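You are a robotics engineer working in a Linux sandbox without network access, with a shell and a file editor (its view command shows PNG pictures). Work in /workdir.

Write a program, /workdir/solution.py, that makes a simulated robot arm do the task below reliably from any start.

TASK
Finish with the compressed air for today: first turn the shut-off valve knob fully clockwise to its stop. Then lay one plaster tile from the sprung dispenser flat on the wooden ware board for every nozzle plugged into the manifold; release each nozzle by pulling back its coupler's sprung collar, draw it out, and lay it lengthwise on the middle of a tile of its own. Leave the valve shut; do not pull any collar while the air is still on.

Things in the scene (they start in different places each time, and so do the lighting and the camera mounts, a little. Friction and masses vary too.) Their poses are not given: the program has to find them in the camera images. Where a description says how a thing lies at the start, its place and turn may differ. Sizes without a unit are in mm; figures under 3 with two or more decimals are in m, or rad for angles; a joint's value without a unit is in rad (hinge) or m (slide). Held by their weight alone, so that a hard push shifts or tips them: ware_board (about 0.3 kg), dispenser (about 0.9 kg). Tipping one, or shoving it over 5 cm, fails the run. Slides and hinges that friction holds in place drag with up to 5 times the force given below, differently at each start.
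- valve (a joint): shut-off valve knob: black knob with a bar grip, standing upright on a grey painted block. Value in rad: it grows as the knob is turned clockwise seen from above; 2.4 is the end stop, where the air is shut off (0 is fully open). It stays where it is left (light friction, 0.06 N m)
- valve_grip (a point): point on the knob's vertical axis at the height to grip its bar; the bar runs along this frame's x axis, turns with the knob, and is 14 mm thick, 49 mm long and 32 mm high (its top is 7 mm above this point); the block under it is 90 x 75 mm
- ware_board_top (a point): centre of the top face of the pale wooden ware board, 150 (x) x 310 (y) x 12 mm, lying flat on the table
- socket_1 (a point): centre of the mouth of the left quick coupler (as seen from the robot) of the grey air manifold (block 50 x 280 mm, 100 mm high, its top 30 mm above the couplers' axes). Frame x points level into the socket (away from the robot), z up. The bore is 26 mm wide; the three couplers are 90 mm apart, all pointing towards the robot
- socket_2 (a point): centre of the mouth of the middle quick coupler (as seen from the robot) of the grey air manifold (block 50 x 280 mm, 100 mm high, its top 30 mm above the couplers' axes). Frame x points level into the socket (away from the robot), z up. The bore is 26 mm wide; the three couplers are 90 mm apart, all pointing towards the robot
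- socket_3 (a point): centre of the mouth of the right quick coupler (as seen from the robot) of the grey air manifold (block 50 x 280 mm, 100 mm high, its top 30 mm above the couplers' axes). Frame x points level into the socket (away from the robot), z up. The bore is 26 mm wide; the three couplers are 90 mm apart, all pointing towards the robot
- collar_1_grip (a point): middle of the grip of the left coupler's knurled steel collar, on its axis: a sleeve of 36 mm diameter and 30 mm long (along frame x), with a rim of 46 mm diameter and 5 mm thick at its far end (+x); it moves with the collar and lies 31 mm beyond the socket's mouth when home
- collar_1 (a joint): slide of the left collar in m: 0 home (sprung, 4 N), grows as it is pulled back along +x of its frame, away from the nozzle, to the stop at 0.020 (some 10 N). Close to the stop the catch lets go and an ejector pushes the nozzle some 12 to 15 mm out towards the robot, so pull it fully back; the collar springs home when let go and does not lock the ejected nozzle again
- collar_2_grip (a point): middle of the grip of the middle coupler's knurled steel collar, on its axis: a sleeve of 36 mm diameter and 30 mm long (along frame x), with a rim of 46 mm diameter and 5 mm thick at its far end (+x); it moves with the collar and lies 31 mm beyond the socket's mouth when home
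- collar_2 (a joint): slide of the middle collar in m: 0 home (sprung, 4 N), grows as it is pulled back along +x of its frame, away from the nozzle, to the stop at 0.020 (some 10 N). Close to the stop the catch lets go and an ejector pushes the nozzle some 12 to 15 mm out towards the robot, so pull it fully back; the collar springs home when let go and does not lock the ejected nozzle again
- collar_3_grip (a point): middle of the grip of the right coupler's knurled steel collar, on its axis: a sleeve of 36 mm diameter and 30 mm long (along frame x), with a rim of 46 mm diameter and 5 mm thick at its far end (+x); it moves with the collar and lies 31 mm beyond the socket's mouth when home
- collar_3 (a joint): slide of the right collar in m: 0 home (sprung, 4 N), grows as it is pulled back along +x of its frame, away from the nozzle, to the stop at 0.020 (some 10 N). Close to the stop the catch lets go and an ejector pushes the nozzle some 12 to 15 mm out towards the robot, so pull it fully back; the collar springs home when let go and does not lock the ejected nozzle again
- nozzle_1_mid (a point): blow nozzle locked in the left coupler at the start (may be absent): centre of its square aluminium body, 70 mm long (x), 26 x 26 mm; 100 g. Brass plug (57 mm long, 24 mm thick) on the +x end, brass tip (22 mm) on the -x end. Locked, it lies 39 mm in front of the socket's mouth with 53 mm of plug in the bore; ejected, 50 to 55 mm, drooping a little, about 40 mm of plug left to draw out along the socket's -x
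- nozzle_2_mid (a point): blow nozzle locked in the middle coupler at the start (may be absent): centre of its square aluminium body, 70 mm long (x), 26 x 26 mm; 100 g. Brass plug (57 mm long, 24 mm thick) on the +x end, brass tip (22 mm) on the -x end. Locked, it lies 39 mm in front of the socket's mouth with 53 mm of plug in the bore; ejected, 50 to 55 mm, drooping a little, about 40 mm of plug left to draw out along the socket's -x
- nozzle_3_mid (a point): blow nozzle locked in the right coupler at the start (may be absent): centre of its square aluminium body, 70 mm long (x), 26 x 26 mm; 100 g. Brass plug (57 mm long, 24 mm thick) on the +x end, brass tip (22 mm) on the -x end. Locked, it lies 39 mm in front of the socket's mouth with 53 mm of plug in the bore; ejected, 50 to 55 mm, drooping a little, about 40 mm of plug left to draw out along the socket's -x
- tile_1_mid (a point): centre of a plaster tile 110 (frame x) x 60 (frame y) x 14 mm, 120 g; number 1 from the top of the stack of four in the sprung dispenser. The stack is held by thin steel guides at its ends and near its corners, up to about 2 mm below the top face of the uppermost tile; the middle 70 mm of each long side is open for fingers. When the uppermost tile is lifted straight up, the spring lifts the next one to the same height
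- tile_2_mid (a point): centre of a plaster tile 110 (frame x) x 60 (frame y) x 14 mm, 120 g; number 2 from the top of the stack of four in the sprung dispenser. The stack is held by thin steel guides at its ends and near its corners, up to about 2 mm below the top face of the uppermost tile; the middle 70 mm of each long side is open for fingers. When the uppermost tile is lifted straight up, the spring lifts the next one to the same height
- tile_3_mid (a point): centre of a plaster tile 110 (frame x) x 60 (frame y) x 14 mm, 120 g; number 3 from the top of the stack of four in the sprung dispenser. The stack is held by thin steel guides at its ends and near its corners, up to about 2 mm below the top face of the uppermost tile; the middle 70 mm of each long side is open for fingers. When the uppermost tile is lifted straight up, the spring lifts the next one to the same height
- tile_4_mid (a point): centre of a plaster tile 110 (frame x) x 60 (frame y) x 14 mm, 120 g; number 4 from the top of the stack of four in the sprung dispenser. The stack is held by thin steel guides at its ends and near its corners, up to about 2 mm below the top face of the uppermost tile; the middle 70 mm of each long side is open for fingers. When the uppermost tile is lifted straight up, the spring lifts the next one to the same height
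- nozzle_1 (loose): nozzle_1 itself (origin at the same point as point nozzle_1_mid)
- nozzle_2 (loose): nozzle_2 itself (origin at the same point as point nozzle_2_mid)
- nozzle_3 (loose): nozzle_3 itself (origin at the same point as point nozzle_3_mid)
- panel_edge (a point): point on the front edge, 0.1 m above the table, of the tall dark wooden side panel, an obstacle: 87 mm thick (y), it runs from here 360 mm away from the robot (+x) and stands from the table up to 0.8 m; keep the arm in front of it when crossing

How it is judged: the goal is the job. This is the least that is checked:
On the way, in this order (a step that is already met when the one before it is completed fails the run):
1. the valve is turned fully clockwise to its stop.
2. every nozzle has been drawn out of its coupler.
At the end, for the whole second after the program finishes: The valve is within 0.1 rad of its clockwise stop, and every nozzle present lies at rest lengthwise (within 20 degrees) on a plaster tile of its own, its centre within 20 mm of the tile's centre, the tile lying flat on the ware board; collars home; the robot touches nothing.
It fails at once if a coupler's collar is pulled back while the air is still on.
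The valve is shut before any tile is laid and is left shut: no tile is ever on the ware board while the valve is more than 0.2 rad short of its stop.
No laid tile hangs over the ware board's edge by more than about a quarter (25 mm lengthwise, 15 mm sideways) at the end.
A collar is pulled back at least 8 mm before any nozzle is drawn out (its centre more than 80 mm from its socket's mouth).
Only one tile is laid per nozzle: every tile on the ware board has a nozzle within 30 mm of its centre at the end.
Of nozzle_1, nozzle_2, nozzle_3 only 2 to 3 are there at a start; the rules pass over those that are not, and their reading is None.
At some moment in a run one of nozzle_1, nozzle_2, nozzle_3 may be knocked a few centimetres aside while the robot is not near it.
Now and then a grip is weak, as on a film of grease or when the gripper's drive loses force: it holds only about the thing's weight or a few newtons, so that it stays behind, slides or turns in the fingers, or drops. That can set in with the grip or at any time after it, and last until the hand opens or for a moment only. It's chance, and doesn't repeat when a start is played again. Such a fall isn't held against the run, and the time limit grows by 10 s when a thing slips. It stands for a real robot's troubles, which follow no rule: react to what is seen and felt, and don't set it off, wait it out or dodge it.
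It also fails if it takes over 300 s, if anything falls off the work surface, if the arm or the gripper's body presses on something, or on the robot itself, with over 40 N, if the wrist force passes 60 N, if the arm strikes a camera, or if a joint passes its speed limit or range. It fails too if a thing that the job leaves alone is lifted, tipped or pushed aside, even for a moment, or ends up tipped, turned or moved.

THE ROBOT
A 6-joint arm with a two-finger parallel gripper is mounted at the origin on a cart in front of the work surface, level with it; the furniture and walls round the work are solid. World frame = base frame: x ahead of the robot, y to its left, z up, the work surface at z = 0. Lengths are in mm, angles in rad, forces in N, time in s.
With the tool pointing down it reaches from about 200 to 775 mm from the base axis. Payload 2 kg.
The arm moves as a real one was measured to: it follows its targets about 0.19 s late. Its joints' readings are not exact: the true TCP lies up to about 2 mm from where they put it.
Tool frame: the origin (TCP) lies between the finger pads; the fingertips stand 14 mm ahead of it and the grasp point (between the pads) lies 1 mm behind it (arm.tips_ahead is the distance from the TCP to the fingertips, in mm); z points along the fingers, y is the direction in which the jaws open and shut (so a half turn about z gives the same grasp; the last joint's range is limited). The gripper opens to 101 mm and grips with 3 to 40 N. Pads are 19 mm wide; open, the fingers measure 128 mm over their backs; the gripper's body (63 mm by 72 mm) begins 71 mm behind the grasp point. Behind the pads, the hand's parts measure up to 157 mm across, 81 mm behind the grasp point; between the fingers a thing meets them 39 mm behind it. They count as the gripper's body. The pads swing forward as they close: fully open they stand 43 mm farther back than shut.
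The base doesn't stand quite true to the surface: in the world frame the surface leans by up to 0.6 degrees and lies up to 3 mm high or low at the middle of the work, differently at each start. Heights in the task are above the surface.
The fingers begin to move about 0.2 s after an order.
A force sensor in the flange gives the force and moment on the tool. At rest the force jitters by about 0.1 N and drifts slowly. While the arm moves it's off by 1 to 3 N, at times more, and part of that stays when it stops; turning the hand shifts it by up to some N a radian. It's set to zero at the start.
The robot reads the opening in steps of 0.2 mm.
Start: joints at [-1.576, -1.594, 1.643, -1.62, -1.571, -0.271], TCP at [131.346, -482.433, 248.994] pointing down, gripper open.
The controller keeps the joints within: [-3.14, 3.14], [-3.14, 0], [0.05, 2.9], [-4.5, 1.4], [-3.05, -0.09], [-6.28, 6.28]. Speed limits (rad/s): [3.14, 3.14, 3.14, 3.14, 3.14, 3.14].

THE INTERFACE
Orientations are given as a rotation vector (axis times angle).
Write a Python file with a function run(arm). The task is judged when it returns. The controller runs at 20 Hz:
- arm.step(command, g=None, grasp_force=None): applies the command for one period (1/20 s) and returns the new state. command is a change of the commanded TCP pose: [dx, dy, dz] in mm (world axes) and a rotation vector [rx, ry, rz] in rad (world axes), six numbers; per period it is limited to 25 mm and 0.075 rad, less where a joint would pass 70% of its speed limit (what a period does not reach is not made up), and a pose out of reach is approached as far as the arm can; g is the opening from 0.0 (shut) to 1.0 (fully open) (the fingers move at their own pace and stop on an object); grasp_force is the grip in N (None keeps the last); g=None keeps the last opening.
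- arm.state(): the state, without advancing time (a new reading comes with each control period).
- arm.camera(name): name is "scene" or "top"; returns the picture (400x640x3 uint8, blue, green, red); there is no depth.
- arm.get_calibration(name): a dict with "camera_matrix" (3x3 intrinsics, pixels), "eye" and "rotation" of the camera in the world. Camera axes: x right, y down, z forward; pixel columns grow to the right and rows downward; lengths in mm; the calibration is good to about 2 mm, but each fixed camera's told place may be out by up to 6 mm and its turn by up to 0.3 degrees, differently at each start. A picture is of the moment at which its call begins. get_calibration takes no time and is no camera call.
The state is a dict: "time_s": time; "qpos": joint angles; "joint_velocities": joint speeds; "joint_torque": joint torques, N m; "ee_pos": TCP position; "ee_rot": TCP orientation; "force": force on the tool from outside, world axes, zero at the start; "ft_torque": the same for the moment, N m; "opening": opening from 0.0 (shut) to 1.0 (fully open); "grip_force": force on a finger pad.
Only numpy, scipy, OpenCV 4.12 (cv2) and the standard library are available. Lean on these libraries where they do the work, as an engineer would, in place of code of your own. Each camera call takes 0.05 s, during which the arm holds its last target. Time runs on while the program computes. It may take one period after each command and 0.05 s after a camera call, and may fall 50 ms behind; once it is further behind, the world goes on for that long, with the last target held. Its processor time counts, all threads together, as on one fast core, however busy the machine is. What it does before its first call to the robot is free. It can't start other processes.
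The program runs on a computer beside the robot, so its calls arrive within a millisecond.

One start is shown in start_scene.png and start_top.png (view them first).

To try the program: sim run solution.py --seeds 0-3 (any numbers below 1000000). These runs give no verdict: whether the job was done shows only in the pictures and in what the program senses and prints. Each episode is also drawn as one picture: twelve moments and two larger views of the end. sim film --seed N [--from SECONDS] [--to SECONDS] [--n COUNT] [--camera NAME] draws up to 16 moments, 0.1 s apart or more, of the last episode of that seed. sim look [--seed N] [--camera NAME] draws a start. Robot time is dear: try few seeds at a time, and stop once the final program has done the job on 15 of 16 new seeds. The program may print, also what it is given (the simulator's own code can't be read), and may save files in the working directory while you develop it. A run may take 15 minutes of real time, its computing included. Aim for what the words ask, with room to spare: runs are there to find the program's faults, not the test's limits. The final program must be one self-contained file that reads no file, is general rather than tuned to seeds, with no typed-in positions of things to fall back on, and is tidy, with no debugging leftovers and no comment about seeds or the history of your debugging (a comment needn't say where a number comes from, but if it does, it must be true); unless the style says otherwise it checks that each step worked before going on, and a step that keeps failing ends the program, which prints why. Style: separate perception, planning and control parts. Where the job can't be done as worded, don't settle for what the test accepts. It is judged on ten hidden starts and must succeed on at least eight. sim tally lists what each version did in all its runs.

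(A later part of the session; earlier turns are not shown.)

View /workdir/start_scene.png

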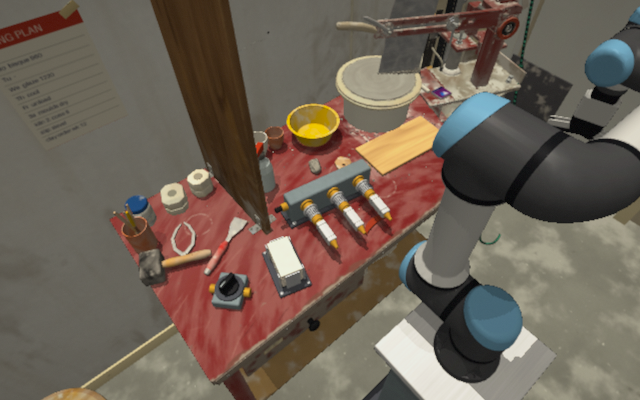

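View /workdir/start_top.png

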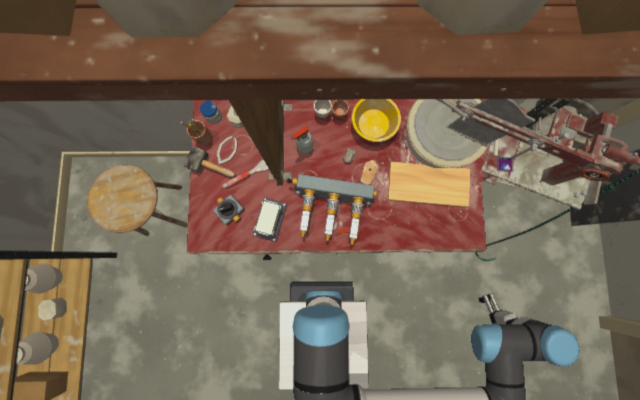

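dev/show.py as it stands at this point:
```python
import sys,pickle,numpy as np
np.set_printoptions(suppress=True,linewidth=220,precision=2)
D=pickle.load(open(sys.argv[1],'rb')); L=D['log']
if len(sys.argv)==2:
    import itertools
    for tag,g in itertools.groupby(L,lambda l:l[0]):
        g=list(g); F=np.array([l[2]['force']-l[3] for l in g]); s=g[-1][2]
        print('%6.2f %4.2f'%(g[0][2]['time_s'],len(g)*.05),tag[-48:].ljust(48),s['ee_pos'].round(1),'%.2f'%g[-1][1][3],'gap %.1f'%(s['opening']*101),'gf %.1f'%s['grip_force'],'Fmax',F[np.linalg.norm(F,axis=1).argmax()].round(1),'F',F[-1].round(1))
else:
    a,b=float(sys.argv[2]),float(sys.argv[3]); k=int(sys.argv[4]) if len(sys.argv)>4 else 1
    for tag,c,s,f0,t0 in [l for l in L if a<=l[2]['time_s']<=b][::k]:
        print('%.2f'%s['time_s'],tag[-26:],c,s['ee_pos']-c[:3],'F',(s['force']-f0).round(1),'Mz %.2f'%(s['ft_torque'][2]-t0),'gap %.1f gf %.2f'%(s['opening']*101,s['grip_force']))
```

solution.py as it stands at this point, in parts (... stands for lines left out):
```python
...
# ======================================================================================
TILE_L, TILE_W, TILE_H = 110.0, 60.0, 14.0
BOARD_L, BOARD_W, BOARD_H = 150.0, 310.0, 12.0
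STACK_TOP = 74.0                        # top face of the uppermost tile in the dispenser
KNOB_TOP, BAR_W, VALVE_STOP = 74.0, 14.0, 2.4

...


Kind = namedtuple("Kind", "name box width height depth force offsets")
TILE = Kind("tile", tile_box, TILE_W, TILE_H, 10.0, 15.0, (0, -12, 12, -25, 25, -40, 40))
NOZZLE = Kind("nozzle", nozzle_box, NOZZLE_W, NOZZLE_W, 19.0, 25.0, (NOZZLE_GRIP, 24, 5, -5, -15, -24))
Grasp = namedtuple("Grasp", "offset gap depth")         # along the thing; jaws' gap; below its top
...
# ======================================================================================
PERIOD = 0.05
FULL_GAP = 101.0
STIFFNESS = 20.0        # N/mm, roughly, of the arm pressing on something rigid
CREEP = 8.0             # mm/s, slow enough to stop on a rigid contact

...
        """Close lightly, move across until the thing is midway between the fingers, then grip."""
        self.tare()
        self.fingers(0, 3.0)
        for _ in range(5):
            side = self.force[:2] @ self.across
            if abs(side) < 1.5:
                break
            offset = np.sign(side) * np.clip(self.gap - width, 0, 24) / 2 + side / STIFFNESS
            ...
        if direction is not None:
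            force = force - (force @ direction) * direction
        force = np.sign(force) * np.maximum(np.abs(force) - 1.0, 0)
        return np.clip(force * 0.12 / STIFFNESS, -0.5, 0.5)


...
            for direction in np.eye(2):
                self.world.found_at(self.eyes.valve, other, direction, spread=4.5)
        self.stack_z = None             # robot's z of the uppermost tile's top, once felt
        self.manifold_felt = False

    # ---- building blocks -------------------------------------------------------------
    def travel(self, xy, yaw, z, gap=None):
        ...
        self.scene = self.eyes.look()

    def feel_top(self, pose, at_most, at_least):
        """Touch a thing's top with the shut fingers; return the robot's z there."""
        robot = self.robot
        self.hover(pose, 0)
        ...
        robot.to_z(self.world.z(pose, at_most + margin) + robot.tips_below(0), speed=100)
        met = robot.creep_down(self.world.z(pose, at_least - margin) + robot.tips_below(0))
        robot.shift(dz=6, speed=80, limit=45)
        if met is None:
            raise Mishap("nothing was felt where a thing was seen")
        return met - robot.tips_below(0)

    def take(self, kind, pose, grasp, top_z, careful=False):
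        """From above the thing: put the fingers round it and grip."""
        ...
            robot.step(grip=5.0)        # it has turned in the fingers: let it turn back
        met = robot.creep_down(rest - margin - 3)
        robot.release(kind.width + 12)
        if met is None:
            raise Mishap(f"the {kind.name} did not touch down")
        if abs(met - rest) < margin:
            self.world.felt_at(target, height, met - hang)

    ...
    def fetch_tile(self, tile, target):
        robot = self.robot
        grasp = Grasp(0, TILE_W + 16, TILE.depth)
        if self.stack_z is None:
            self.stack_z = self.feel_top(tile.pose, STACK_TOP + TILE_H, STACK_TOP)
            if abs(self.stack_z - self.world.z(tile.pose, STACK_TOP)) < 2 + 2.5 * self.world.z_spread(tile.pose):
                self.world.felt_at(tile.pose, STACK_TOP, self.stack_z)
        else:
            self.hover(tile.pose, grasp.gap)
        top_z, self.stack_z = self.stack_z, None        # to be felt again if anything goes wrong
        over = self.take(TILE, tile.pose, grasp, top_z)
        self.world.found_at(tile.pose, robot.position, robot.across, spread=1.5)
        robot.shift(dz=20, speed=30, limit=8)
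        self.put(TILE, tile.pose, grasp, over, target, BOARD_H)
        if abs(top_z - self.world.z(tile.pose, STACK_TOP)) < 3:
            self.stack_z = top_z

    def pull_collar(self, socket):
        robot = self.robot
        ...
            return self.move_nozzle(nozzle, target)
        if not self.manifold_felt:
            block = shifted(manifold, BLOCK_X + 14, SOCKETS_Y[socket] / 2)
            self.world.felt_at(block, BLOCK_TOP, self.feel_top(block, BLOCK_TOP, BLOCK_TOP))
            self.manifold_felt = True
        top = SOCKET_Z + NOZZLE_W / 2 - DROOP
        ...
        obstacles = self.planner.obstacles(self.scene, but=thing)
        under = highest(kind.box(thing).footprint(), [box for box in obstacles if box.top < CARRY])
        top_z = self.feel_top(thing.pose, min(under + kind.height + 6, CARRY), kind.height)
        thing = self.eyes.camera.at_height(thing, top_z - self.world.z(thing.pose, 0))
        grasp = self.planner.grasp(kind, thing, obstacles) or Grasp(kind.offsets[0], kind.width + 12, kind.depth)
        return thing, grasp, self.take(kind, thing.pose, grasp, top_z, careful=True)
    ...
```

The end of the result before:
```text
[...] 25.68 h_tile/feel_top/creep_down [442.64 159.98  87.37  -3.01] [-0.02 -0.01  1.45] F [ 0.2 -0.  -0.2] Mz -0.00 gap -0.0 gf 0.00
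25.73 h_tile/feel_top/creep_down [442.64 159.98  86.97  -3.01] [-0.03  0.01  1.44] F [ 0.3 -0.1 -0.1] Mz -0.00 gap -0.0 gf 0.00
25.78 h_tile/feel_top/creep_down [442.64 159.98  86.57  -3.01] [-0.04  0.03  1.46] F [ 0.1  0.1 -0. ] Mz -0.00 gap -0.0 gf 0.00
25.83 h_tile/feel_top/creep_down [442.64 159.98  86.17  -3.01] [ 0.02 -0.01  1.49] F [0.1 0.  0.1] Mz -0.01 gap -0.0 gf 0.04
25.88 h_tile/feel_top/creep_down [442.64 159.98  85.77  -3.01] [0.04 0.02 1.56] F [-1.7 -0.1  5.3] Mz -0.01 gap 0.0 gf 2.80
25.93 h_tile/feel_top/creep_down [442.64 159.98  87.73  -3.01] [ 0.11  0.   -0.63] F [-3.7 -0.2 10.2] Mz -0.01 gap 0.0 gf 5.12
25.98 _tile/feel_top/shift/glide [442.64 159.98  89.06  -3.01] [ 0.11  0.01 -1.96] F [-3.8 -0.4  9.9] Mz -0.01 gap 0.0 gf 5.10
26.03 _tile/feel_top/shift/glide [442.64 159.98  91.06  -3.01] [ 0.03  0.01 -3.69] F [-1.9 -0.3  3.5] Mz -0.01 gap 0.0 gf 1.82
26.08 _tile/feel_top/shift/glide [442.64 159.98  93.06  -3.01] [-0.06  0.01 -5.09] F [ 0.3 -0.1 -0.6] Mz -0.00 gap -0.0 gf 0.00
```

```bash
cd /workdir; python3 - <<'E'
s=open('solution.py').read()
def rep(a,b):
    global s
    assert s.count(a)==1,(s.count(a),a); s=s.replace(a,b)
rep("STIFFNESS = 20.0        # N/mm, roughly, of the arm pressing on something rigid","STIFFNESS = 9.0         # N/mm, roughly, of the arm pressing sideways on something rigid")
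rep("force * 0.12 / STIFFNESS, -0.5, 0.5","force * 0.06 / STIFFNESS, -0.5, 0.5")
rep("""        for _ in range(5):
            side = self.force[:2] @ self.across
            if abs(side) < 1.5:""","""        for _ in range(4):
            side = self.force[:2] @ self.across
            if abs(side) < 2.0:""")
rep("TILE_H, 10.0, 15.0,","TILE_H, 9.0, 15.0,")
rep("STACK_TOP = 74.0  ","STACK_TOP = 73.5  ")
rep('''"""Touch a thing's top with the shut fingers; return the robot's z there."""''','''"""Touch a thing's top with the shut fingers; return the robot's z there, or None."""''')
rep('''        if met is None:
            raise Mishap("nothing was felt where a thing was seen")
        return met - robot.tips_below(0)
''','''        return None if met is None else met - robot.tips_below(0)

    def feel_level(self, name, pose, height):
        """Touch a top of known height, to learn how high the bench lies there."""
        z = self.feel_top(pose, height, height)
        if z is None:
            raise Mishap(f"the {name} was not felt where it was seen")
        self.world.felt_at(pose, height, z)
        return z
''')
a=s.index("        if self.stack_z is None:\n"); b=s.index("        over = self.take(TILE, tile.pose, grasp, top_z)")
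s=s[:a]+'''        if self.stack_z is None:
            top_z = self.stack_z = self.feel_level("tile stack", tile.pose, STACK_TOP)
        elif self.stack_upset:          # a tile may have fallen back onto the guides
            felt = self.feel_top(tile.pose, STACK_TOP + TILE_H + 8, STACK_TOP + 4)
            top_z = max(self.stack_z, felt or self.stack_z)
        else:
            top_z = self.stack_z
            self.hover(tile.pose, grasp.gap)
        self.stack_upset = True
'''+s[b:]
rep('''        if abs(top_z - self.world.z(tile.pose, STACK_TOP)) < 3:
            self.stack_z = top_z
''','''        self.stack_upset = False
''')
rep("        self.manifold_felt = False\n","        self.stack_upset = False\n        self.manifold_felt = False\n")
rep("self.world.felt_at(block, BLOCK_TOP, self.feel_top(block, BLOCK_TOP, BLOCK_TOP))",'self.feel_level("manifold", block, BLOCK_TOP)')
rep('''        thing = self.eyes.camera.at_height(thing, top_z''','''        if top_z is None:
            raise Mishap(f"the {kind.name} was not felt where it was seen")
        thing = self.eyes.camera.at_height(thing, top_z''')
open('solution.py','w').write(s)
E
sim run dev/wrap.py --seeds 6,9,16,23
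```

```text
seed 6: ran (145.47 s, 4.22 s of it while the program computed)
  peaks (forces smoothed over 0.04 s; joint_speed as a share of its limit): {'wrist_N': 23.49, 'joint_speed': 0.33}
  printed:
       look 18.4 valve 2.46 stack [ 0.06  0.01 -0.  ] tiles noz s0:-41 s2:-40 s1:-41
     18.4 s  fetch tile
       look 35.9 valve 2.46 stack [ 0.21  0.07 -0.  ] tiles [  -4.02 -103.35    0.  ] noz s0:-41 s1:-41 s2:-40
     35.9 s  fetch tile
       look 51.2 valve 2.46 stack [-0.05 -0.05 -0.  ] tiles [-4.42 -0.76  0.01] [  -3.99 -103.29    0.  ] noz s0:-41 s1:-41 s2:-40
     51.2 s  fetch tile
       look 66.3 valve 2.46 stack [-0.15  0.19 -0.  ] tiles [ -4.68 101.51   0.01] [-4.54 -0.61  0.01] [  -3.99 -103.13    0.01] noz s0:-41 s1:-41 s2:-40
     66.3 s  unplug nozzle
       look 90.3 valve 2.46 stack [-0.2   0.14 -0.  ] tiles [ -4.89 101.44   0.01] [-4.49 -0.64  0.01] [  -4.15 -103.11    0.01] noz s0:-41 s1:-41 [  -3.22 -105.41    0.01]
     90.3 s  unplug nozzle
    104.8 s  unplug nozzle: the load slipped out of the fingers
       look 107.7 valve 2.46 stack [-0.22  0.12 -0.  ] tiles [ -4.79 101.44   0.01] [-4.49 -0.68  0.01] [  -4.15 -103.09    0.01] noz s1:-56 s0:-41 [  -3.18 -105.39    0.01]
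    107.7 s  unplug nozzle
       look 122.1 valve 2.46 stack [-0.15  0.19 -0.  ] tiles [ -4.8  101.4    0.01] [-5.   -0.71  0.01] [  -4.01 -103.17    0.01] noz s0:-41 [ 0.31 -0.93  0.01] [  -3.09 -105.47    0.01]
    122.1 s  unplug nozzle
       look 143.6 valve 2.46 stack [-0.15  0.19 -0.  ] tiles [-4.91 -0.77  0.01] [ -4.78 101.35   0.  ] [  -4.1  -103.21    0.01] noz [  -2.96 -105.51    0.01] [-4.59 99.74  0.02] [ 0.4  -0.94  0.01]
    Done: the valve is shut and 3 nozzles lie on their tiles.
    reg [ 0.74  0.36 -0.15  0.  ] [ 3.14 -6.45 -0.97] slots [(-6, -102), (-6, 0), (-6, 102)]
    /workdir/data/run_235575011108.pkl
seed 9: ran (137.68 s, 3.93 s of it while the program computed)
  peaks (forces smoothed over 0.04 s; joint_speed as a share of its limit): {'wrist_N': 23.29, 'joint_speed': 0.37}
  printed:
       look 17.8 valve 2.52 stack [0.04 0.02 0.  ] tiles noz s0:-42 s2:-41 s1:-40
     17.8 s  fetch tile
       look 36.8 valve 2.52 stack [0.02 0.02 0.  ] tiles [ -12.03 -101.46   -0.01] noz s0:-42 s2:-41 s1:-40
     36.8 s  fetch tile
       look 52.1 valve 2.52 stack [-0.15  0.17 -0.01] tiles [-11.86 -17.55   0.02] [ -11.95 -101.47   -0.01] noz s0:-42 s2:-41 s1:-40
     52.1 s  fetch tile
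       look 67.1 valve 2.52 stack [-0.01  0.23 -0.01] tiles [-11.    65.18   0.03] [-11.83 -17.56   0.02] [ -11.99 -101.43   -0.01] noz s0:-42 s2:-41 s1:-40
     67.1 s  unplug nozzle
       look 92.6 valve 2.52 stack [-0.09  0.24 -0.01] tiles [-11.09  65.2    0.03] [-11.74 -17.53   0.02] [ -12.05 -101.54   -0.  ] noz [ -13.06 -101.36   -0.  ] s0:-42 s1:-40
     92.6 s  unplug nozzle
       look 113.9 valve 2.52 stack [-0.04  0.23 -0.01] tiles [-11.07  65.15   0.03] [-12.38 -17.61   0.  ] [ -12.1  -101.58   -0.  ] noz [ -13.1  -101.37   -0.  ] [-13.66 -17.22   0.02] s0:-42
    113.9 s  unplug nozzle
       look 135.8 valve 2.52 stack [-0.04  0.26 -0.01] tiles [-11.56  65.19   0.03] [-12.45 -17.54  -0.  ] [ -12.06 -101.57   -0.  ] noz [ -13.11 -101.39   -0.  ] [-12.5   66.22   0.03] [-13.34 -17.07  -0.01]
    Done: the valve is shut and 3 nozzles lie on their tiles.
    reg [-5.32 -3.23  2.32  0.31] [ 0.44 -6.43 -5.81] slots [(-13, -104), (-13, -20), (-13, 64)]
    /workdir/data/run_134429013510.pkl
seed 16: ran (108.48 s, 3.48 s of it while the program computed)
  peaks (forces smoothed over 0.04 s; joint_speed as a share of its limit): {'wrist_N': 25.21, 'joint_speed': 0.38}
  printed:
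       look 17.6 valve 2.42 stack [0.23 0.08 0.  ] tiles noz s0:-41 s2:-41
     17.6 s  fetch tile
       look 34.0 valve 2.42 stack [ 0.01  0.01 -0.  ] tiles [ -5.33 -53.9   -0.  ] noz s0:-41 s2:-41
     34.0 s  fetch tile
       look 48.8 valve 2.42 stack [0.08 0.02 0.  ] tiles [-6.15 49.01  0.01] [ -5.41 -53.87   0.  ] noz s0:-41 s2:-41
     48.8 s  unplug nozzle
     66.8 s  unplug nozzle: the load slipped out of the fingers
       look 69.4 valve 2.42 stack [0.08 0.02 0.  ] tiles [-6.16 48.99  0.01] [ -5.34 -53.91  -0.  ] noz s2:-55 s0:-41
     69.4 s  unplug nozzle
       look 84.3 valve 2.42 stack [ 0.01  0.01 -0.  ] tiles [-6.16 48.98  0.01] [ -6.92 -53.85  -0.  ] noz [ -2.33 -55.41   0.01] s0:-41
     84.3 s  unplug nozzle
       look 106.5 valve 2.42 stack [ 0.01 -0.01  0.  ] tiles [-6.52 48.95  0.01] [ -6.8  -53.78  -0.  ] noz [ -2.21 -55.41   0.01] [-5.8  48.58  0.01]
    Done: the valve is shut and 2 nozzles lie on their tiles.
    reg [ 3.46  3.56 -0.07 -0.39] [  3.38  -3.54 -10.42] slots [(-6, -52), (-6, 50)]
    /workdir/data/run_148207524497.pkl
seed 23: ran (127.17 s, 3.92 s of it while the program computed)
  peaks (forces smoothed over 0.04 s; joint_speed as a share of its limit): {'wrist_N': 24.36, 'joint_speed': 0.31}
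  printed:
       look 17.4 valve 2.48 stack [-0.72  0.16 -0.  ] tiles noz s1:-42 s2:-42 s0:-41
     17.4 s  fetch tile
       look 33.6 valve 2.46 stack [-0.9   0.14 -0.01] tiles [ -14.76 -114.88   -0.02] noz s1:-42 s2:-42 s0:-41
     33.6 s  fetch tile
       look 47.0 valve 2.46 stack [-0.57  0.57 -0.04] tiles [ -14.54 -114.88   -0.02] [-12.91 -32.25   0.02] noz s2:-42 s1:-42 s0:-41
     47.0 s  unplug nozzle
       look 70.9 valve 2.46 stack [-0.49  0.55 -0.04] tiles [-12.68 -32.49   0.02] [ -14.27 -114.9    -0.02] noz [ -17.93 -116.11   -0.01] s1:-42 s0:-41
     70.9 s  fetch tile
       look 84.1 valve 2.46 stack [-0.51  0.66 -0.04] tiles [-14.07  51.55   0.03] [-12.61 -32.28   0.02] [ -14.08 -114.84   -0.02] noz [ -17.33 -115.12   -0.03] s1:-42 s0:-41
     84.1 s  unplug nozzle
       look 104.7 valve 2.46 stack [-0.51  0.66 -0.04] tiles [-14.06  51.49   0.03] [-13.03 -32.15   0.02] [ -13.95 -114.73   -0.02] noz [-15.52 -33.32   0.03] [ -17.82 -116.17   -0.02] s0:-41
    104.7 s  unplug nozzle
       look 125.3 valve 2.46 stack [-0.51  0.66 -0.04] tiles [-13.88  51.7    0.03] [-13.03 -31.11  -0.01] [ -13.99 -114.74   -0.02] noz [-15.5  -33.46   0.03] [ -17.12 -115.16   -0.03] [-17.04  50.85   0.02]
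    Done: the valve is shut and 3 nozzles lie on their tiles.
    reg [-2.28  1.41  1.12  0.02] [ 4.28 -2.44 -8.65] slots [(-13, -116), (-13, -32), (-13, 52)]
    /workdir/data/run_93131736292.pkl
seed 6 drawn, picture: /workdir/pics/film_32_6.png
seed 9 drawn, picture: /workdir/pics/film_32_9.png
seed 16 drawn, picture: /workdir/pics/film_32_16.png
seed 23 drawn, picture: /workdir/pics/film_32_23.png
4 run
```

View /workdir/pics/film_32_6.png

View /workdir/pics/film_32_23.png

```bash
cd /workdir; python3 dev/show.py data/run_235575011108.pkl 100.5 105.5 2 | cut -c1-5,20-; for f in 235575011108 134429013510 148207524497 93131736292; do echo $f; python3 dev/show.py data/run_$f.pkl | grep -E 'pinch/fingers|creep_down  |turn_valve  |lift_nozzle/slide' | cut -c1-7,30-; done
```

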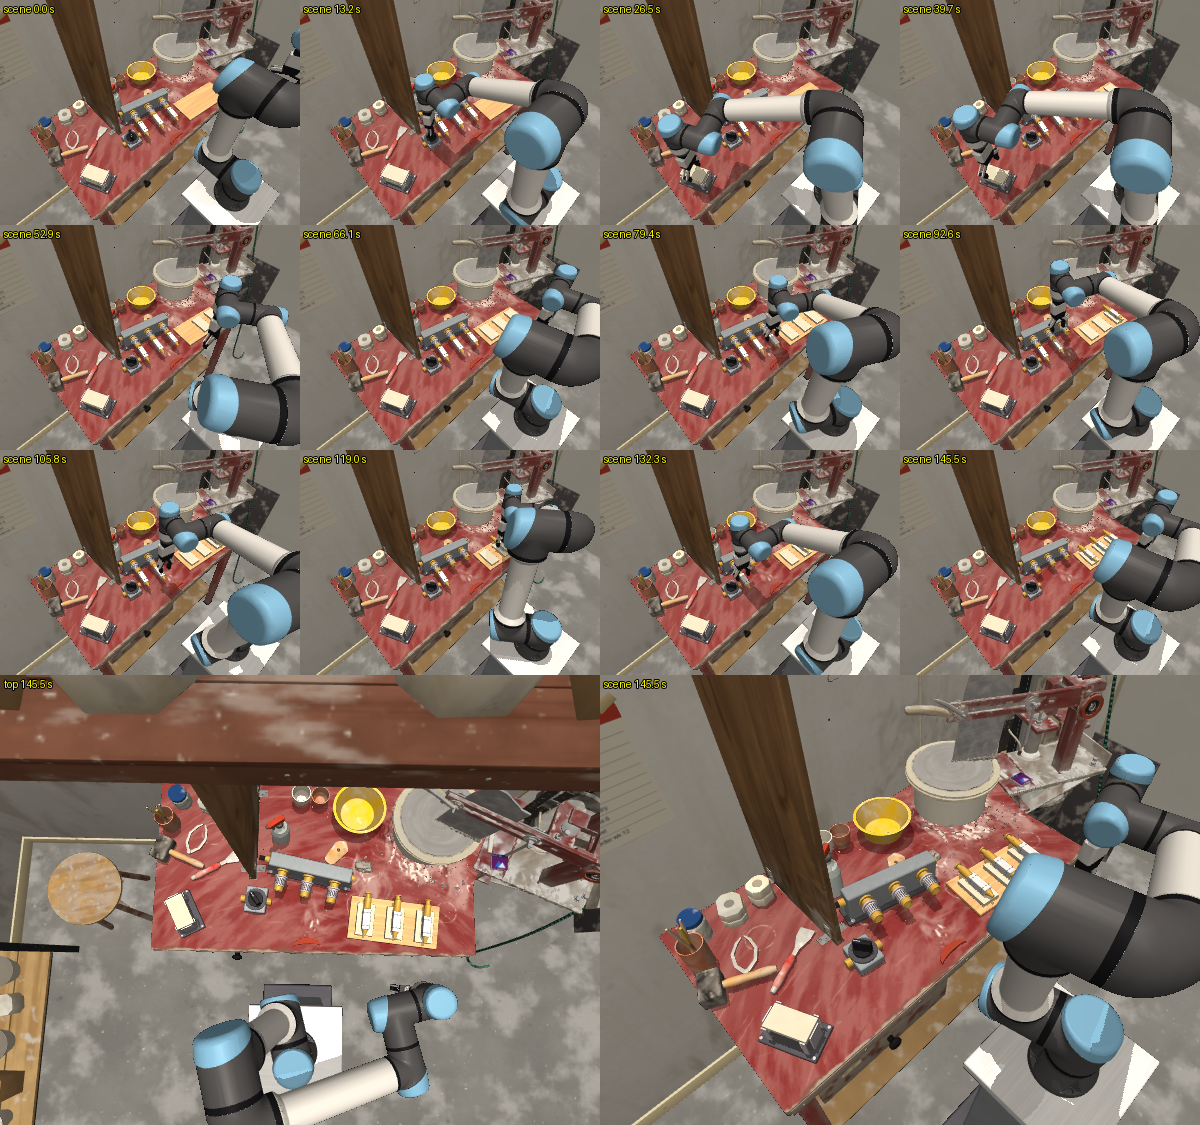

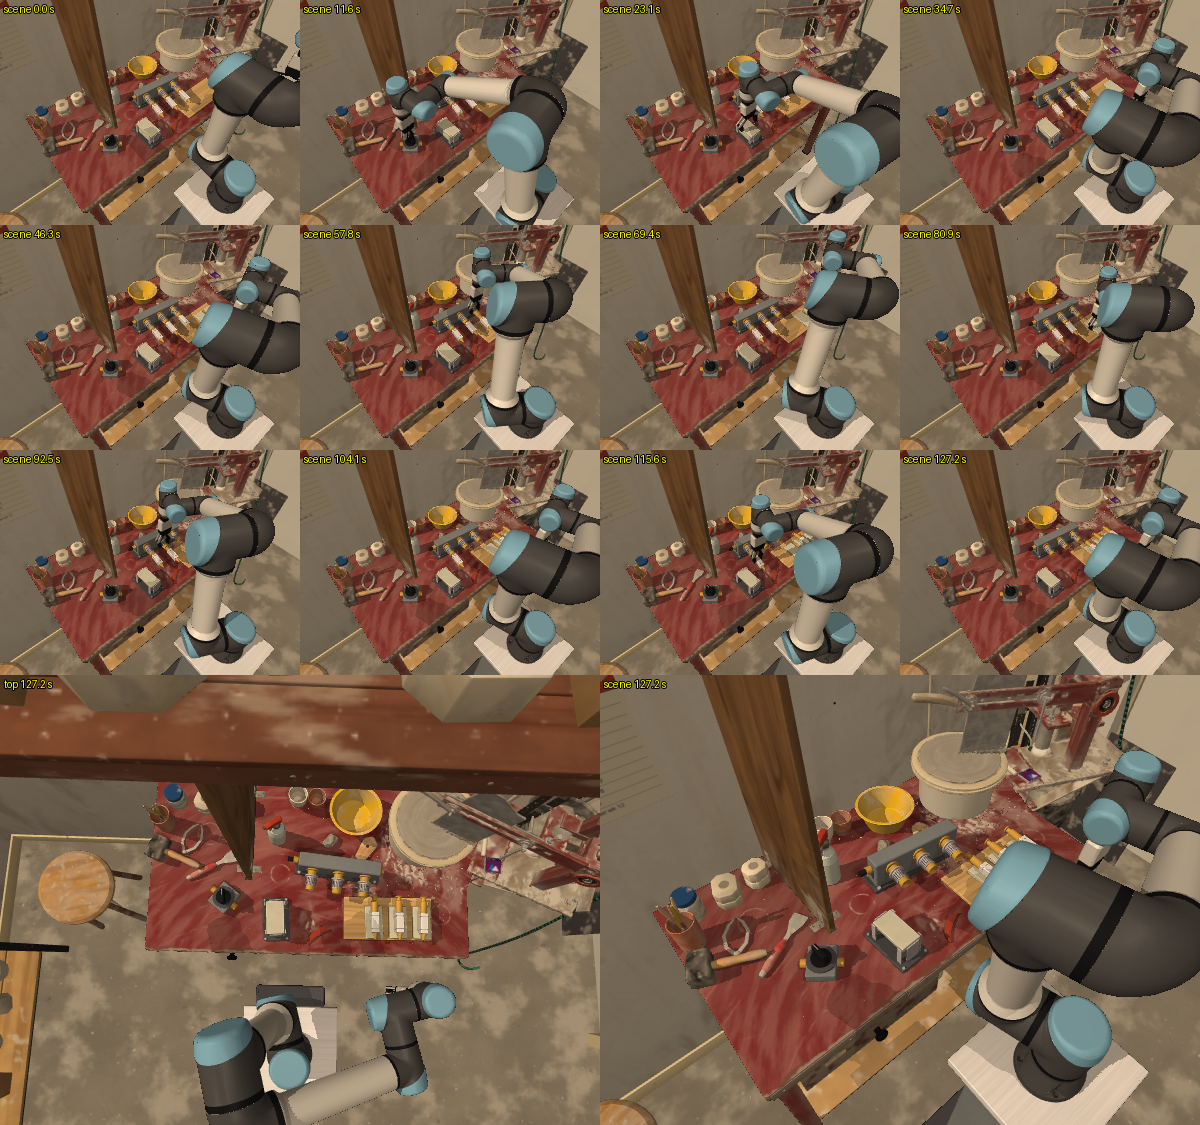

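```text
100.5/pinch/fingers [482.73 -15.46  75.36  -3.35] [ 0.01  0.01 -0.03] F [0.1 0.1 0.1] Mz 0.01 gap 48.1 gf 0.00
100.6/pinch/fingers [482.73 -15.46  75.36  -3.35] [ 0.05 -0.02  0.03] F [ 0.2 -0.  -0.2] Mz 0.01 gap 36.7 gf 0.00
100.7/pinch/fingers [482.73 -15.46  75.36  -3.35] [ 0.03 -0.03 -0.  ] F [-0.2 -0.1  0.9] Mz -0.00 gap 25.9 gf 2.56
100.8/pinch/fingers [482.73 -15.46  75.36  -3.35] [ 0.02  0.02 -0.01] F [-0.4  0.   0.4] Mz 0.00 gap 25.9 gf 2.81
100.9ake/pinch/wait [482.73 -15.46  75.36  -3.35] [0.15 0.   0.13] F [0.4 0.3 0.4] Mz 0.04 gap 25.4 gf 20.65
101.0ake/pinch/wait [482.73 -15.46  75.36  -3.35] [0.08 0.04 0.03] F [0.2 0.5 0.2] Mz 0.03 gap 25.9 gf 2.34
101.1ake/pinch/wait [482.73 -15.46  75.36  -3.35] [0.05 0.03 0.02] F [0.5 0.5 0.1] Mz 0.03 gap 25.9 gf 2.08
101.2ake/pinch/wait [482.73 -15.46  75.36  -3.35] [ 0.03  0.03 -0.  ] F [0.3 0.4 0.2] Mz 0.03 gap 25.9 gf 2.07
101.3t_nozzle/slide [481.75 -15.26  75.36  -3.35] [ 1.05 -0.16  0.02] F [0.6 0.3 0.1] Mz 0.03 gap 25.9 gf 2.07
101.4t_nozzle/slide [479.8  -14.85  75.36  -3.35] [ 2.55 -0.5   0.  ] F [0.4 0.4 0.1] Mz 0.03 gap 25.9 gf 2.07
101.5t_nozzle/slide [477.84 -14.44  75.36  -3.35] [ 3.19 -0.62 -0.02] F [0.3 0.2 0.1] Mz 0.03 gap 25.9 gf 2.08
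101.6t_nozzle/slide [475.88 -14.03  75.36  -3.35] [ 3.49 -0.7   0.01] F [ 0.8  0.7 -0.2] Mz 0.03 gap 25.9 gf 2.09
101.7t_nozzle/slide [473.92 -13.62  75.36  -3.35] [ 3.54 -0.69 -0.02] F [ 0.7  0.7 -0.2] Mz 0.03 gap 25.9 gf 2.10
101.8t_nozzle/slide [471.97 -13.21  75.36  -3.35] [ 3.6  -0.69 -0.03] F [0.6 0.4 0.1] Mz 0.03 gap 25.9 gf 2.08
101.9t_nozzle/slide [470.01 -12.8   75.36  -3.35] [ 3.61 -0.71  0.  ] F [ 0.1  0.5 -0. ] Mz 0.04 gap 25.9 gf 2.08
102.0t_nozzle/slide [468.05 -12.39  75.36  -3.35] [ 3.63 -0.71 -0.01] F [0.6 0.  0.1] Mz 0.03 gap 25.9 gf 2.08
102.1t_nozzle/slide [466.09 -11.98  75.36  -3.35] [ 3.61 -0.71  0.  ] F [0.5 0.4 0.1] Mz 0.02 gap 25.9 gf 2.08
102.2t_nozzle/slide [464.14 -11.57  75.36  -3.35] [ 3.58 -0.68 -0.03] F [ 0.5  0.6 -0.1] Mz 0.03 gap 25.9 gf 2.08
102.3t_nozzle/slide [462.18 -11.16  75.36  -3.35] [ 3.61 -0.69 -0.01] F [0.5 0.4 0.4] Mz 0.03 gap 25.9 gf 2.08
102.4t_nozzle/slide [460.22 -10.75  75.36  -3.35] [ 3.61 -0.72 -0.01] F [0.5 0.7 0.1] Mz 0.03 gap 25.9 gf 2.08
102.5t_nozzle/slide [458.26 -10.35  75.36  -3.35] [ 3.61 -0.68 -0.  ] F [ 0.6  0.6 -0.2] Mz 0.03 gap 25.9 gf 2.08
102.6t_nozzle/slide [456.31  -9.94  75.36  -3.35] [ 3.63 -0.68 -0.  ] F [ 0.3  0.7 -0.2] Mz 0.04 gap 25.9 gf 2.08
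102.7t_nozzle/slide [454.35  -9.53  75.36  -3.35] [ 3.64 -0.7   0.02] F [0.4 0.9 0.3] Mz 0.04 gap 25.9 gf 2.08
102.8t_nozzle/slide [452.39  -9.12  75.36  -3.35] [ 3.63 -0.69  0.02] F [ 0.5  0.3 -0.1] Mz 0.03 gap 25.9 gf 2.08
102.9t_nozzle/slide [450.43  -8.71  75.36  -3.35] [ 3.61 -0.71 -0.01] F [0.4 0.5 0.1] Mz 0.03 gap 25.9 gf 2.08
103.0t_nozzle/slide [448.47  -8.3   75.36  -3.35] [ 3.62 -0.72 -0.01] F [ 0.6  0.6 -0.2] Mz 0.03 gap 25.9 gf 2.08
103.1t_nozzle/slide [446.52  -7.89  75.36  -3.35] [ 3.61 -0.69 -0.01] F [0.5 0.6 0.2] Mz 0.03 gap 25.9 gf 2.08
103.2t_nozzle/slide [444.56  -7.48  75.36  -3.35] [ 3.58 -0.7  -0.05] F [0.6 0.5 0.3] Mz 0.03 gap 25.9 gf 2.08
103.3t_nozzle/slide [442.6   -7.07  75.36  -3.35] [ 3.62 -0.69 -0.03] F [0.6 0.9 0.4] Mz 0.03 gap 25.9 gf 2.08
103.4t_nozzle/slide [440.64  -6.66  75.36  -3.35] [ 3.64 -0.68  0.01] F [0.3 0.3 0.1] Mz 0.03 gap 25.9 gf 2.08
103.5t_nozzle/slide [438.69  -6.25  75.36  -3.35] [ 3.61 -0.7   0.  ] F [0.6 0.2 0.1] Mz 0.03 gap 25.9 gf 2.08
103.6t_nozzle/slide [436.73  -5.84  75.36  -3.35] [ 3.61 -0.71  0.  ] F [0.8 0.8 0.3] Mz 0.03 gap 25.9 gf 2.08
103.7t_nozzle/slide [434.77  -5.43  75.36  -3.35] [ 3.63 -0.72  0.02] F [ 0.3  0.  -0.1] Mz 0.03 gap 25.9 gf 2.05
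103.8t_nozzle/slide [432.81  -5.02  75.36  -3.35] [ 3.65 -0.72  0.02] F [ 0.7 -0.1 -0.1] Mz 0.01 gap 25.9 gf 1.93
103.9le/shift/glide [432.81  -5.02  76.36  -3.35] [ 1.74 -0.31 -0.98] F [0.5 0.3 0.2] Mz 0.01 gap 25.9 gf 1.92
104.0le/shift/glide [432.81  -5.02  78.36  -3.35] [ 0.68 -0.12 -2.46] F [ 0.   0.4 -0.3] Mz 0.02 gap 25.9 gf 2.01
104.1le/shift/glide [432.81  -5.02  80.36  -3.35] [ 0.25 -0.02 -3.2 ] F [ 0.   0.5 -0.4] Mz 0.02 gap 25.9 gf 2.02
104.2le/shift/glide [432.81  -5.02  82.36  -3.35] [ 0.1   0.01 -3.5 ] F [ 0.3  0.4 -0.4] Mz 0.03 gap 25.9 gf 2.02
104.3le/shift/glide [432.81  -5.02  84.36  -3.35] [ 0.05 -0.   -3.59] F [ 0.2  0.3 -0.7] Mz 0.02 gap 25.9 gf 2.02
104.4le/shift/glide [432.81  -5.02  86.36  -3.35] [ 0.04  0.   -3.66] F [-0.1  0.5 -0.5] Mz 0.03 gap 25.9 gf 2.02
104.5le/shift/glide [432.81  -5.02  87.36  -3.35] [ 0.02 -0.   -2.72] F [ 0.1  0.3 -0.6] Mz 0.03 gap 25.9 gf 2.01
104.6_z/shift/glide [432.81  -5.02  89.86  -3.35] [ 0.04  0.   -3.71] F [ 0.1  0.3 -0.5] Mz 0.03 gap 25.9 gf 2.01
104.7_z/shift/glide [432.81  -5.02 102.36  -3.35] [ -0.11   0.04 -14.1 ] F [-0.6 -0.  -1.3] Mz 0.03 gap 25.9 gf 2.02
104.8_z/shift/glide [432.81  -5.02 117.36  -3.35] [ -0.13   0.04 -22.11] F [-0.  -0.  -0.5] Mz 0.01 gap 19.1 gf 0.00
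104.9se/fingers [432.81  -5.02 117.36  -3.35] [  0.25  -0.05 -11.24] F [ 0.1 -0.2  0.1] Mz 0.01 gap 0.7 gf 0.00
105.0se/fingers [432.81  -5.02 117.36  -3.35] [ 0.29 -0.09 -4.4 ] F [-0.3  0.1  0. ] Mz 0.03 gap -0.0 gf 0.00
105.1se/fingers [432.81  -5.02 117.36  -3.35] [ 0.17 -0.05 -1.61] F [-0.2  0.3 -0.1] Mz 0.02 gap 11.4 gf 0.00
105.2se/fingers [432.81  -5.02 117.36  -3.35] [ 0.12 -0.04 -0.56] F [-0.1 -0.  -0.1] Mz 0.02 gap 24.0 gf 0.00
105.3se/fingers [432.81  -5.02 117.36  -3.35] [ 0.04 -0.02 -0.21] F [-0.1  0.2 -0.3] Mz 0.02 gap 33.2 gf 0.00
105.4_z/shift/glide [432.81  -5.02 124.86  -3.35] [-0.02  0.02 -7.33] F [-0.3  0.2 -1. ] Mz 0.02 gap 33.2 gf 0.00
105.5_z/shift/glide [432.81  -5.02 133.45  -3.35] [ -0.1    0.05 -12.4 ] F [-0.1  0.  -0.9] Mz 0.02 gap 33.2 gf 0.00
235575011108
  5.63 alve/pinch/fingers              [512.4 144.4  69.1] -0.47 gap 16.3 gf 2.2 Fmax [-3.5 -3.6  4.7] F [-3.4 -3.3  4.1]
  7.18 alve                            [508.9 142.6  69.7] -2.56 gap 12.6 gf 39.6 Fmax [-3.2 -1.2  8. ] F [-1.5  0.2 -0.9]
 14.03 alve/pinch/fingers              [509.7 142.4  70.4] -2.56 gap 16.6 gf 2.3 Fmax [-5.4  5.9  7.4] F [-3.7  3.1  4.3]
 21.44 evel/feel_top/creep_down        [460.2 394.3  90.6] -2.68 gap 0.0 gf 2.6 Fmax [-1.5 -0.3  4.8] F [-1.5 -0.3  4.8]
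 24.79 inch/fingers                    [460.1 394.2  70.5] -2.68 gap 60.0 gf 4.2 Fmax [ 1.1 -0.8 -0.7] F [ 0.1 -0.1  0.1]
 31.69 eep_down                        [ 427.7 -437.7   21.7] -3.25 gap 59.3 gf 23.8 Fmax [-1.1  3.2  9.8] F [-1.1  3.2  9.8]
 40.92 inch/fingers                    [460.3 394.2  70.5] -2.68 gap 60.0 gf 4.5 Fmax [ 0.7 -1.3 -0.7] F [ 0.2 -0.2  0. ]
 47.62 eep_down                        [ 438.6 -336.1   21.7] -3.25 gap 59.3 gf 24.5 Fmax [-3.   4.6 14.8] F [-3.   4.6 14.8]
 56.33 inch/fingers                    [460.1 394.1  70.4] -2.68 gap 60.0 gf 4.2 Fmax [ 0.7 -1.2 -1.1] F [ 0.3 -0.2 -0.1]
 62.73 eep_down                        [ 449.2 -234.7   21.8] -3.25 gap 59.3 gf 25.0 Fmax [-3.1  2.7 11.8] F [-3.1  2.7 11.8]
 69.76 l_level/feel_top/creep_down     [595.9 -85.2 115.9] -3.35 gap 0.0 gf 4.1 Fmax [-2.9  0.7  8.5] F [-2.9  0.7  8.5]
 73.21 l_collar/pinch/fingers          [ 530.9 -117.5   72.9] -3.35 gap 34.6 gf 3.6 Fmax [-1.3  3.8  6.6] F [-0.6  0.9  1.3]
 79.41 e/pinch/fingers                 [ 464.3 -103.5   74.9] -3.35 gap 25.9 gf 2.7 Fmax [0.  0.5 0.7] F [-0.2  0.2  0.7]
 80.36 t_nozzle/slide                  [417.9 -93.8  74.8] -3.35 gap 25.0 gf 30.9 Fmax [-0.2  0.6  2.3] F [-0.3  0.7 -1.1]
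 87.36 /creep_down                     [ 444.7 -440.3   50.2] -3.24 gap 25.0 gf 31.4 Fmax [0.7 0.7 4.1] F [0.7 0.7 4.1]
 94.20 l_collar/pinch/fingers          [549.3 -29.3  73.2] -3.35 gap 34.6 gf 3.6 Fmax [-1.   3.   6.3] F [-0.3  0.9  1. ]
100.35 e/pinch/fingers                 [482.8 -15.4  75.4] -3.35 gap 25.9 gf 2.8 Fmax [-0.2 -0.1  0.9] F [-0.4  0.   0.4]
101.30 t_nozzle/slide                  [436.5  -5.7  75.4] -3.35 gap 25.9 gf 1.9 Fmax [0.6 0.9 0.4] F [ 0.7 -0.1 -0.1]
111.47 e/pinch/fingers                 [478.8 -14.6  75.3] -3.35 gap 25.9 gf 3.1 Fmax [ 0.3 -0.1  0.5] F [-0.1 -0.1  0.2]
112.42 t_nozzle/slide                  [436.4  -5.8  75.3] -3.35 gap 25.0 gf 31.3 Fmax [-0.   0.4  1.8] F [ 0.4 -0.1 -1.3]
119.17 /creep_down                     [ 455.  -338.2   50.3] -3.23 gap 25.0 gf 31.9 Fmax [0.1 1.3 6. ] F [0.1 1.3 6. ]
126.38 l_collar/pinch/fingers          [567.7  58.8  73.2] -3.35 gap 34.6 gf 3.7 Fmax [-0.9  2.2  5.4] F [-0.2  0.5  0.8]
132.57 e/pinch/fingers                 [501.2  72.7  75.5] -3.35 gap 25.9 gf 2.8 Fmax [-0.1  0.2  0.8] F [-0.1  0.3  0.5]
133.53 t_nozzle/slide                  [454.7  82.3  75.4] -3.35 gap 25.0 gf 31.1 Fmax [-0.2  0.1  1.9] F [-0.2 -0.6 -0.9]
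140.47 /creep_down                     [ 465.4 -236.7   50.4] -3.24 gap 25.0 gf 31.8 Fmax [0.1 0.8 5.3] F [0.1 0.8 5.3]
134429013510
  5.78 alve/pinch/fingers              [489.3 249.4  69.2] -0.11 gap 18.4 gf 2.2 Fmax [-2.8 -6.7  5.4] F [-2.1 -4.2  3.4]
  7.38 alve                            [488.4 246.2  69.8] -1.85 gap 12.4 gf 38.4 Fmax [-3.  -1.6  8.7] F [-1.2 -1.4  0.1]
 13.68 alve/pinch/fingers              [488.4 246.   69.9] -1.85 gap 14.9 gf 3.2 Fmax [-3.6  0.3  4.1] F [-3.3 -0.   3.3]
 21.37 evel/feel_top/creep_down        [479.2 418.9  85. ] -0.37 gap 0.0 gf 3.6 Fmax [-2.2 -0.9  7.4] F [-2.2 -0.9  7.4]
 25.57 inch/fingers                    [479.1 418.8  64.8] -0.37 gap 60.0 gf 4.3 Fmax [-0.4 -0.8 -1.1] F [-0.1 -0.3 -0.2]
 32.42 eep_down                        [ 475.4 -381.9   20.6] -0.05 gap 59.3 gf 23.6 Fmax [-2.2  2.3 10.3] F [-2.2  2.3 10.3]
 41.73 inch/fingers                    [479.1 418.8  64.8] -0.37 gap 60.0 gf 4.4 Fmax [-0.3 -0.5 -1.2] F [-0.2 -0.2  0.2]
 48.38 eep_down                        [ 479.2 -298.1   20.1] -0.05 gap 59.3 gf 24.3 Fmax [-4.   3.  15.2] F [-4.   3.  15.2]
 57.18 inch/fingers                    [478.9 418.9  64.8] -0.37 gap 60.0 gf 4.5 Fmax [-0.4 -0.8 -1.2] F [-0.2 -0.3  0. ]
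 63.68 eep_down                        [ 482.9 -215.1   39. ] -0.05 gap 60.0 gf 12.1 Fmax [-1.4 -2.5  3.4] F [-1.4 -2.5  3.4]
 70.53 l_level/feel_top/creep_down     [628.7 -96.3 113.1] 0.06 gap 0.0 gf 3.8 Fmax [-2.8  1.   8.2] F [-2.8  1.   8.2]
 74.03 l_collar/pinch/fingers          [ 574.6 -145.4   70.7] 0.06 gap 36.4 gf 2.4 Fmax [-1.5 -5.3  3.4] F [-0.8 -4.9  2.5]
 81.67 e/pinch/fingers                 [ 506.6 -150.1   72.5] 0.06 gap 28.0 gf 4.2 Fmax [-0.  -0.6  0.1] F [-0.2 -0.4  0.2]
 82.62 t_nozzle/slide                  [ 459.3 -152.9   72.3] 0.06 gap 26.4 gf 27.0 Fmax [-1.2 -0.1  2.2] F [-0.1 -0.2 -1.2]
 89.28 /creep_down                     [ 491.4 -382.2   46.9] -0.05 gap 26.1 gf 20.7 Fmax [-0.9 -0.7  5.7] F [-0.9 -0.7  5.7]
 96.54 l_collar/pinch/fingers          [569.1 -56.4  70.5] 0.06 gap 34.8 gf 2.9 Fmax [-2.1 -6.6  4.4] F [-1.1 -3.4  2. ]
103.24 e/pinch/fingers                 [501.  -60.3  72.4] 0.06 gap 25.9 gf 2.9 Fmax [-0.6  0.8  0.7] F [-0.3 -0.1  0.3]
104.19 t_nozzle/slide                  [453.7 -63.2  72.3] 0.06 gap 25.0 gf 31.1 Fmax [ 0.1 -0.2  1.8] F [ 0.3  0.2 -1.1]
110.79 /creep_down                     [ 495.2 -297.9   48.6] -0.03 gap 25.0 gf 31.6 Fmax [0.1 1.4 4.6] F [0.1 1.4 4.6]
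117.90 l_collar/pinch/fingers          [563.5  33.3  70.3] 0.06 gap 34.8 gf 2.5 Fmax [-2.  -7.2  5. ] F [-1.2 -3.5  2.8]
125.00 e/pinch/fingers                 [495.5  29.5  72.4] 0.06 gap 25.9 gf 3.1 Fmax [-0.8 -0.1  0.8] F [-0.5 -0.4  0.8]
125.95 t_nozzle/slide                  [448.1  26.7  72.3] 0.06 gap 25.0 gf 30.9 Fmax [-0.3 -0.7  2. ] F [-0.3 -0.6 -1.5]
132.60 /creep_down                     [ 499.6 -215.1   48.6] -0.02 gap 25.0 gf 31.5 Fmax [0.2 1.1 4.8] F [0.2 1.1 4.8]
148207524497
  5.98 alve/pinch/fingers              [402.7 342.1  69.1] -0.29 gap 14.2 gf 3.0 Fmax [-0.5 -0.1 -0.4] F [-0.2  0.3  0.5]
  7.03 alve                            [407.1 343.   69.4] -2.42 gap 12.6 gf 37.4 Fmax [-2.4 -1.   6. ] F [ 2.2 -2.1  0.8]
 13.73 alve/pinch/fingers              [406.4 342.8  69. ] -2.42 gap 14.7 gf 2.4 Fmax [ 1.9 -4.7  2.3] F [ 2.  -4.4  2.2]
 20.58 evel/feel_top/creep_down        [447.3 210.7  89. ] -2.57 gap 0.0 gf 1.1 Fmax [-0.1 -0.2  2. ] F [-0.1 -0.2  2. ]
 23.88 inch/fingers                    [447.3 210.7  69.1] -2.57 gap 60.0 gf 4.3 Fmax [-0.3  0.1 -0.8] F [-0.1 -0.2  0. ]
 30.23 eep_down                        [ 504.7 -452.6   28.3] -3.10 gap 59.3 gf 23.1 Fmax [-1.8  2.5  9.5] F [-1.8  2.5  9.5]
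 38.49 inch/fingers                    [447.  210.7  69.1] -2.57 gap 60.0 gf 4.2 Fmax [-0.3  0.1 -1. ] F [-0.1  0.1  0. ]
 44.69 eep_down                        [ 500.8 -350.5   23.8] -3.10 gap 59.3 gf 24.4 Fmax [-2.3  2.5  9.7] F [-2.3  2.5  9.7]
 52.30 l_level/feel_top/creep_down     [556.7 -72.7 117. ] -3.45 gap 0.0 gf 6.9 Fmax [-4.8  1.7 13.8] F [-4.8  1.7 13.8]
 55.70 l_collar/pinch/fingers          [488.7 -97.8  74.7] -3.45 gap 34.8 gf 2.9 Fmax [0.5 7.7 5.5] F [-0.3  3.4  2.4]
 62.40 e/pinch/fingers                 [424.  -77.2  76.4] -3.45 gap 25.9 gf 3.2 Fmax [-0.   0.2  0.7] F [-0.1  0.1  0.4]
 63.35 t_nozzle/slide                  [378.9 -62.7  76.4] -3.45 gap 25.9 gf 3.3 Fmax [ 1.   0.8 -0.2] F [0.2 0.6 0.1]
 72.95 e/pinch/fingers                 [420.7 -76.1  76.4] -3.45 gap 25.9 gf 3.0 Fmax [-0.1  0.3  0.2] F [-0.1  0.3  0.2]
 73.90 t_nozzle/slide                  [378.4 -62.6  76.3] -3.45 gap 25.0 gf 31.1 Fmax [-0.5  0.3  2. ] F [ 0.3 -0.2 -1.2]
 81.00 /creep_down                     [ 520.8 -453.2   53.5] -3.10 gap 25.0 gf 31.8 Fmax [0.4 1.8 5. ] F [0.4 1.8 5. ]
 88.68 l_collar/pinch/fingers          [543.6  73.7  73. ] -3.45 gap 34.6 gf 3.4 Fmax [-0.   6.1  6.3] F [-0.2  1.1  1.2]
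 94.88 e/pinch/fingers                 [478.9  94.3  74.8] -3.45 gap 25.9 gf 3.1 Fmax [-0.3 -0.4  0.7] F [-0.2  0.1  0.4]
 95.83 t_nozzle/slide                  [433.6 108.7  74.8] -3.45 gap 25.0 gf 31.1 Fmax [-0.4  0.1  2. ] F [ 0.2  0.2 -0.4]
103.23 /creep_down                     [ 516.1 -350.3   52.3] -3.09 gap 25.0 gf 31.5 Fmax [0.4 1.4 4.3] F [0.4 1.4 4.3]
93131736292
  5.85 alve/pinch/fingers              [515.9 240.9  69.1] -1.36 gap 14.2 gf 3.3 Fmax [-0.5 -0.2 -0.5] F [0.1 0.  0.4]
  6.90 alve                            [515.6 240.7  69.4] -3.10 gap 12.6 gf 38.6 Fmax [-2.  -0.7  5.5] F [-1.6 -0.8 -1.3]
 13.05 alve/pinch/fingers              [515.4 240.7  69.4] -3.10 gap 14.7 gf 2.9 Fmax [-0.9  4.3  1.6] F [-0.5  4.   1.3]
 20.61 evel/feel_top/creep_down        [446.1  60.2  89.4] -3.09 gap 0.0 gf 0.9 Fmax [ 0.2 -0.1  1.5] F [ 0.2 -0.1  1.5]
 23.91 inch/fingers                    [446.1  60.2  69.4] -3.09 gap 60.0 gf 4.2 Fmax [ 0.5 -0.5 -0.8] F [0.  0.1 0.1]
 29.76 eep_down                        [ 444.8 -447.7   24.6] -3.14 gap 59.3 gf 24.0 Fmax [-3.   3.8 13.5] F [-3.   3.8 13.5]
 37.74 inch/fingers                    [445.9  60.2  69.4] -3.09 gap 60.0 gf 4.3 Fmax [ 0.2 -0.7 -1.2] F [-0.2 -0.3 -0.2]
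 43.44 eep_down                        [ 444.8 -365.1   24.1] -3.13 gap 59.3 gf 24.5 Fmax [-3.4  3.1 14.8] F [-3.4  3.1 14.8]
 50.41 l_level/feel_top/creep_down     [ 615.9 -196.3  118.5] -3.24 gap -0.0 gf 4.7 Fmax [-3.3  1.   9.3] F [-3.3  1.   9.3]
 53.71 l_collar/pinch/fingers          [ 554.4 -235.6   75. ] -3.24 gap 34.6 gf 4.5 Fmax [-2.5 -6.9  4.7] F [-1.  -2.6  1.6]
 60.36 e/pinch/fingers                 [ 486.7 -228.4   76.4] -3.24 gap 25.9 gf 2.9 Fmax [-0.6 -0.3  0.7] F [-0.5  0.2  0.6]
 61.31 t_nozzle/slide                  [ 439.5 -223.5   76.3] -3.24 gap 25.0 gf 31.3 Fmax [ 0.2 -0.  -1.7] F [-0.  -0.3 -1.1]
 67.91 /creep_down                     [ 458.4 -448.5   53.1] -3.16 gap 25.0 gf 31.8 Fmax [0.4 1.3 4.9] F [0.4 1.3 4.9]
 75.07 inch/fingers                    [446.3  60.5  69.4] -3.12 gap 60.5 gf 4.5 Fmax [-0.5  0.3 -0.7] F [-0.1 -0.   0.1]
 80.57 eep_down                        [ 443.6 -281.2   23.9] -3.14 gap 59.5 gf 23.3 Fmax [-3.2  3.3 14.4] F [-3.2  3.3 14.4]
 88.00 l_collar/pinch/fingers          [ 563.6 -146.1   74.6] -3.24 gap 34.6 gf 3.7 Fmax [-2.6 -5.7  3.9] F [-0.5 -1.4  1.1]
 94.15 e/pinch/fingers                 [ 495.9 -138.9   76.3] -3.24 gap 25.9 gf 2.9 Fmax [-0.4 -0.6  0.6] F [-0.2  0.2  0.5]
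 95.10 t_nozzle/slide                  [ 448.7 -134.    76. ] -3.24 gap 25.0 gf 31.3 Fmax [-0.1 -0.2 -2.1] F [-0.1 -0.3 -1.5]
101.80 /creep_down                     [ 459.3 -365.2   53. ] -3.12 gap 25.0 gf 31.7 Fmax [0.4 1.  4.4] F [0.4 1.  4.4]
108.56 l_collar/pinch/fingers          [572.9 -56.6  73.9] -3.24 gap 34.6 gf 4.4 Fmax [-2.6 -6.7  4.4] F [-1.2 -1.6  1.7]
114.76 e/pinch/fingers                 [505.2 -49.3  75.7] -3.24 gap 25.9 gf 3.1 Fmax [-0.4  0.4  0.7] F [-0.3  0.1  0.5]
115.71 t_nozzle/slide                  [458.  -44.4  75.7] -3.24 gap 25.0 gf 31.3 Fmax [-0.4  0.1  2. ] F [-0.3 -0.1 -0.6]
122.36 /creep_down                     [ 457.4 -281.2   52.3] -3.11 gap 25.0 gf 31.7 Fmax [0.2 1.2 4.6] F [0.2 1.2 4.6]
```

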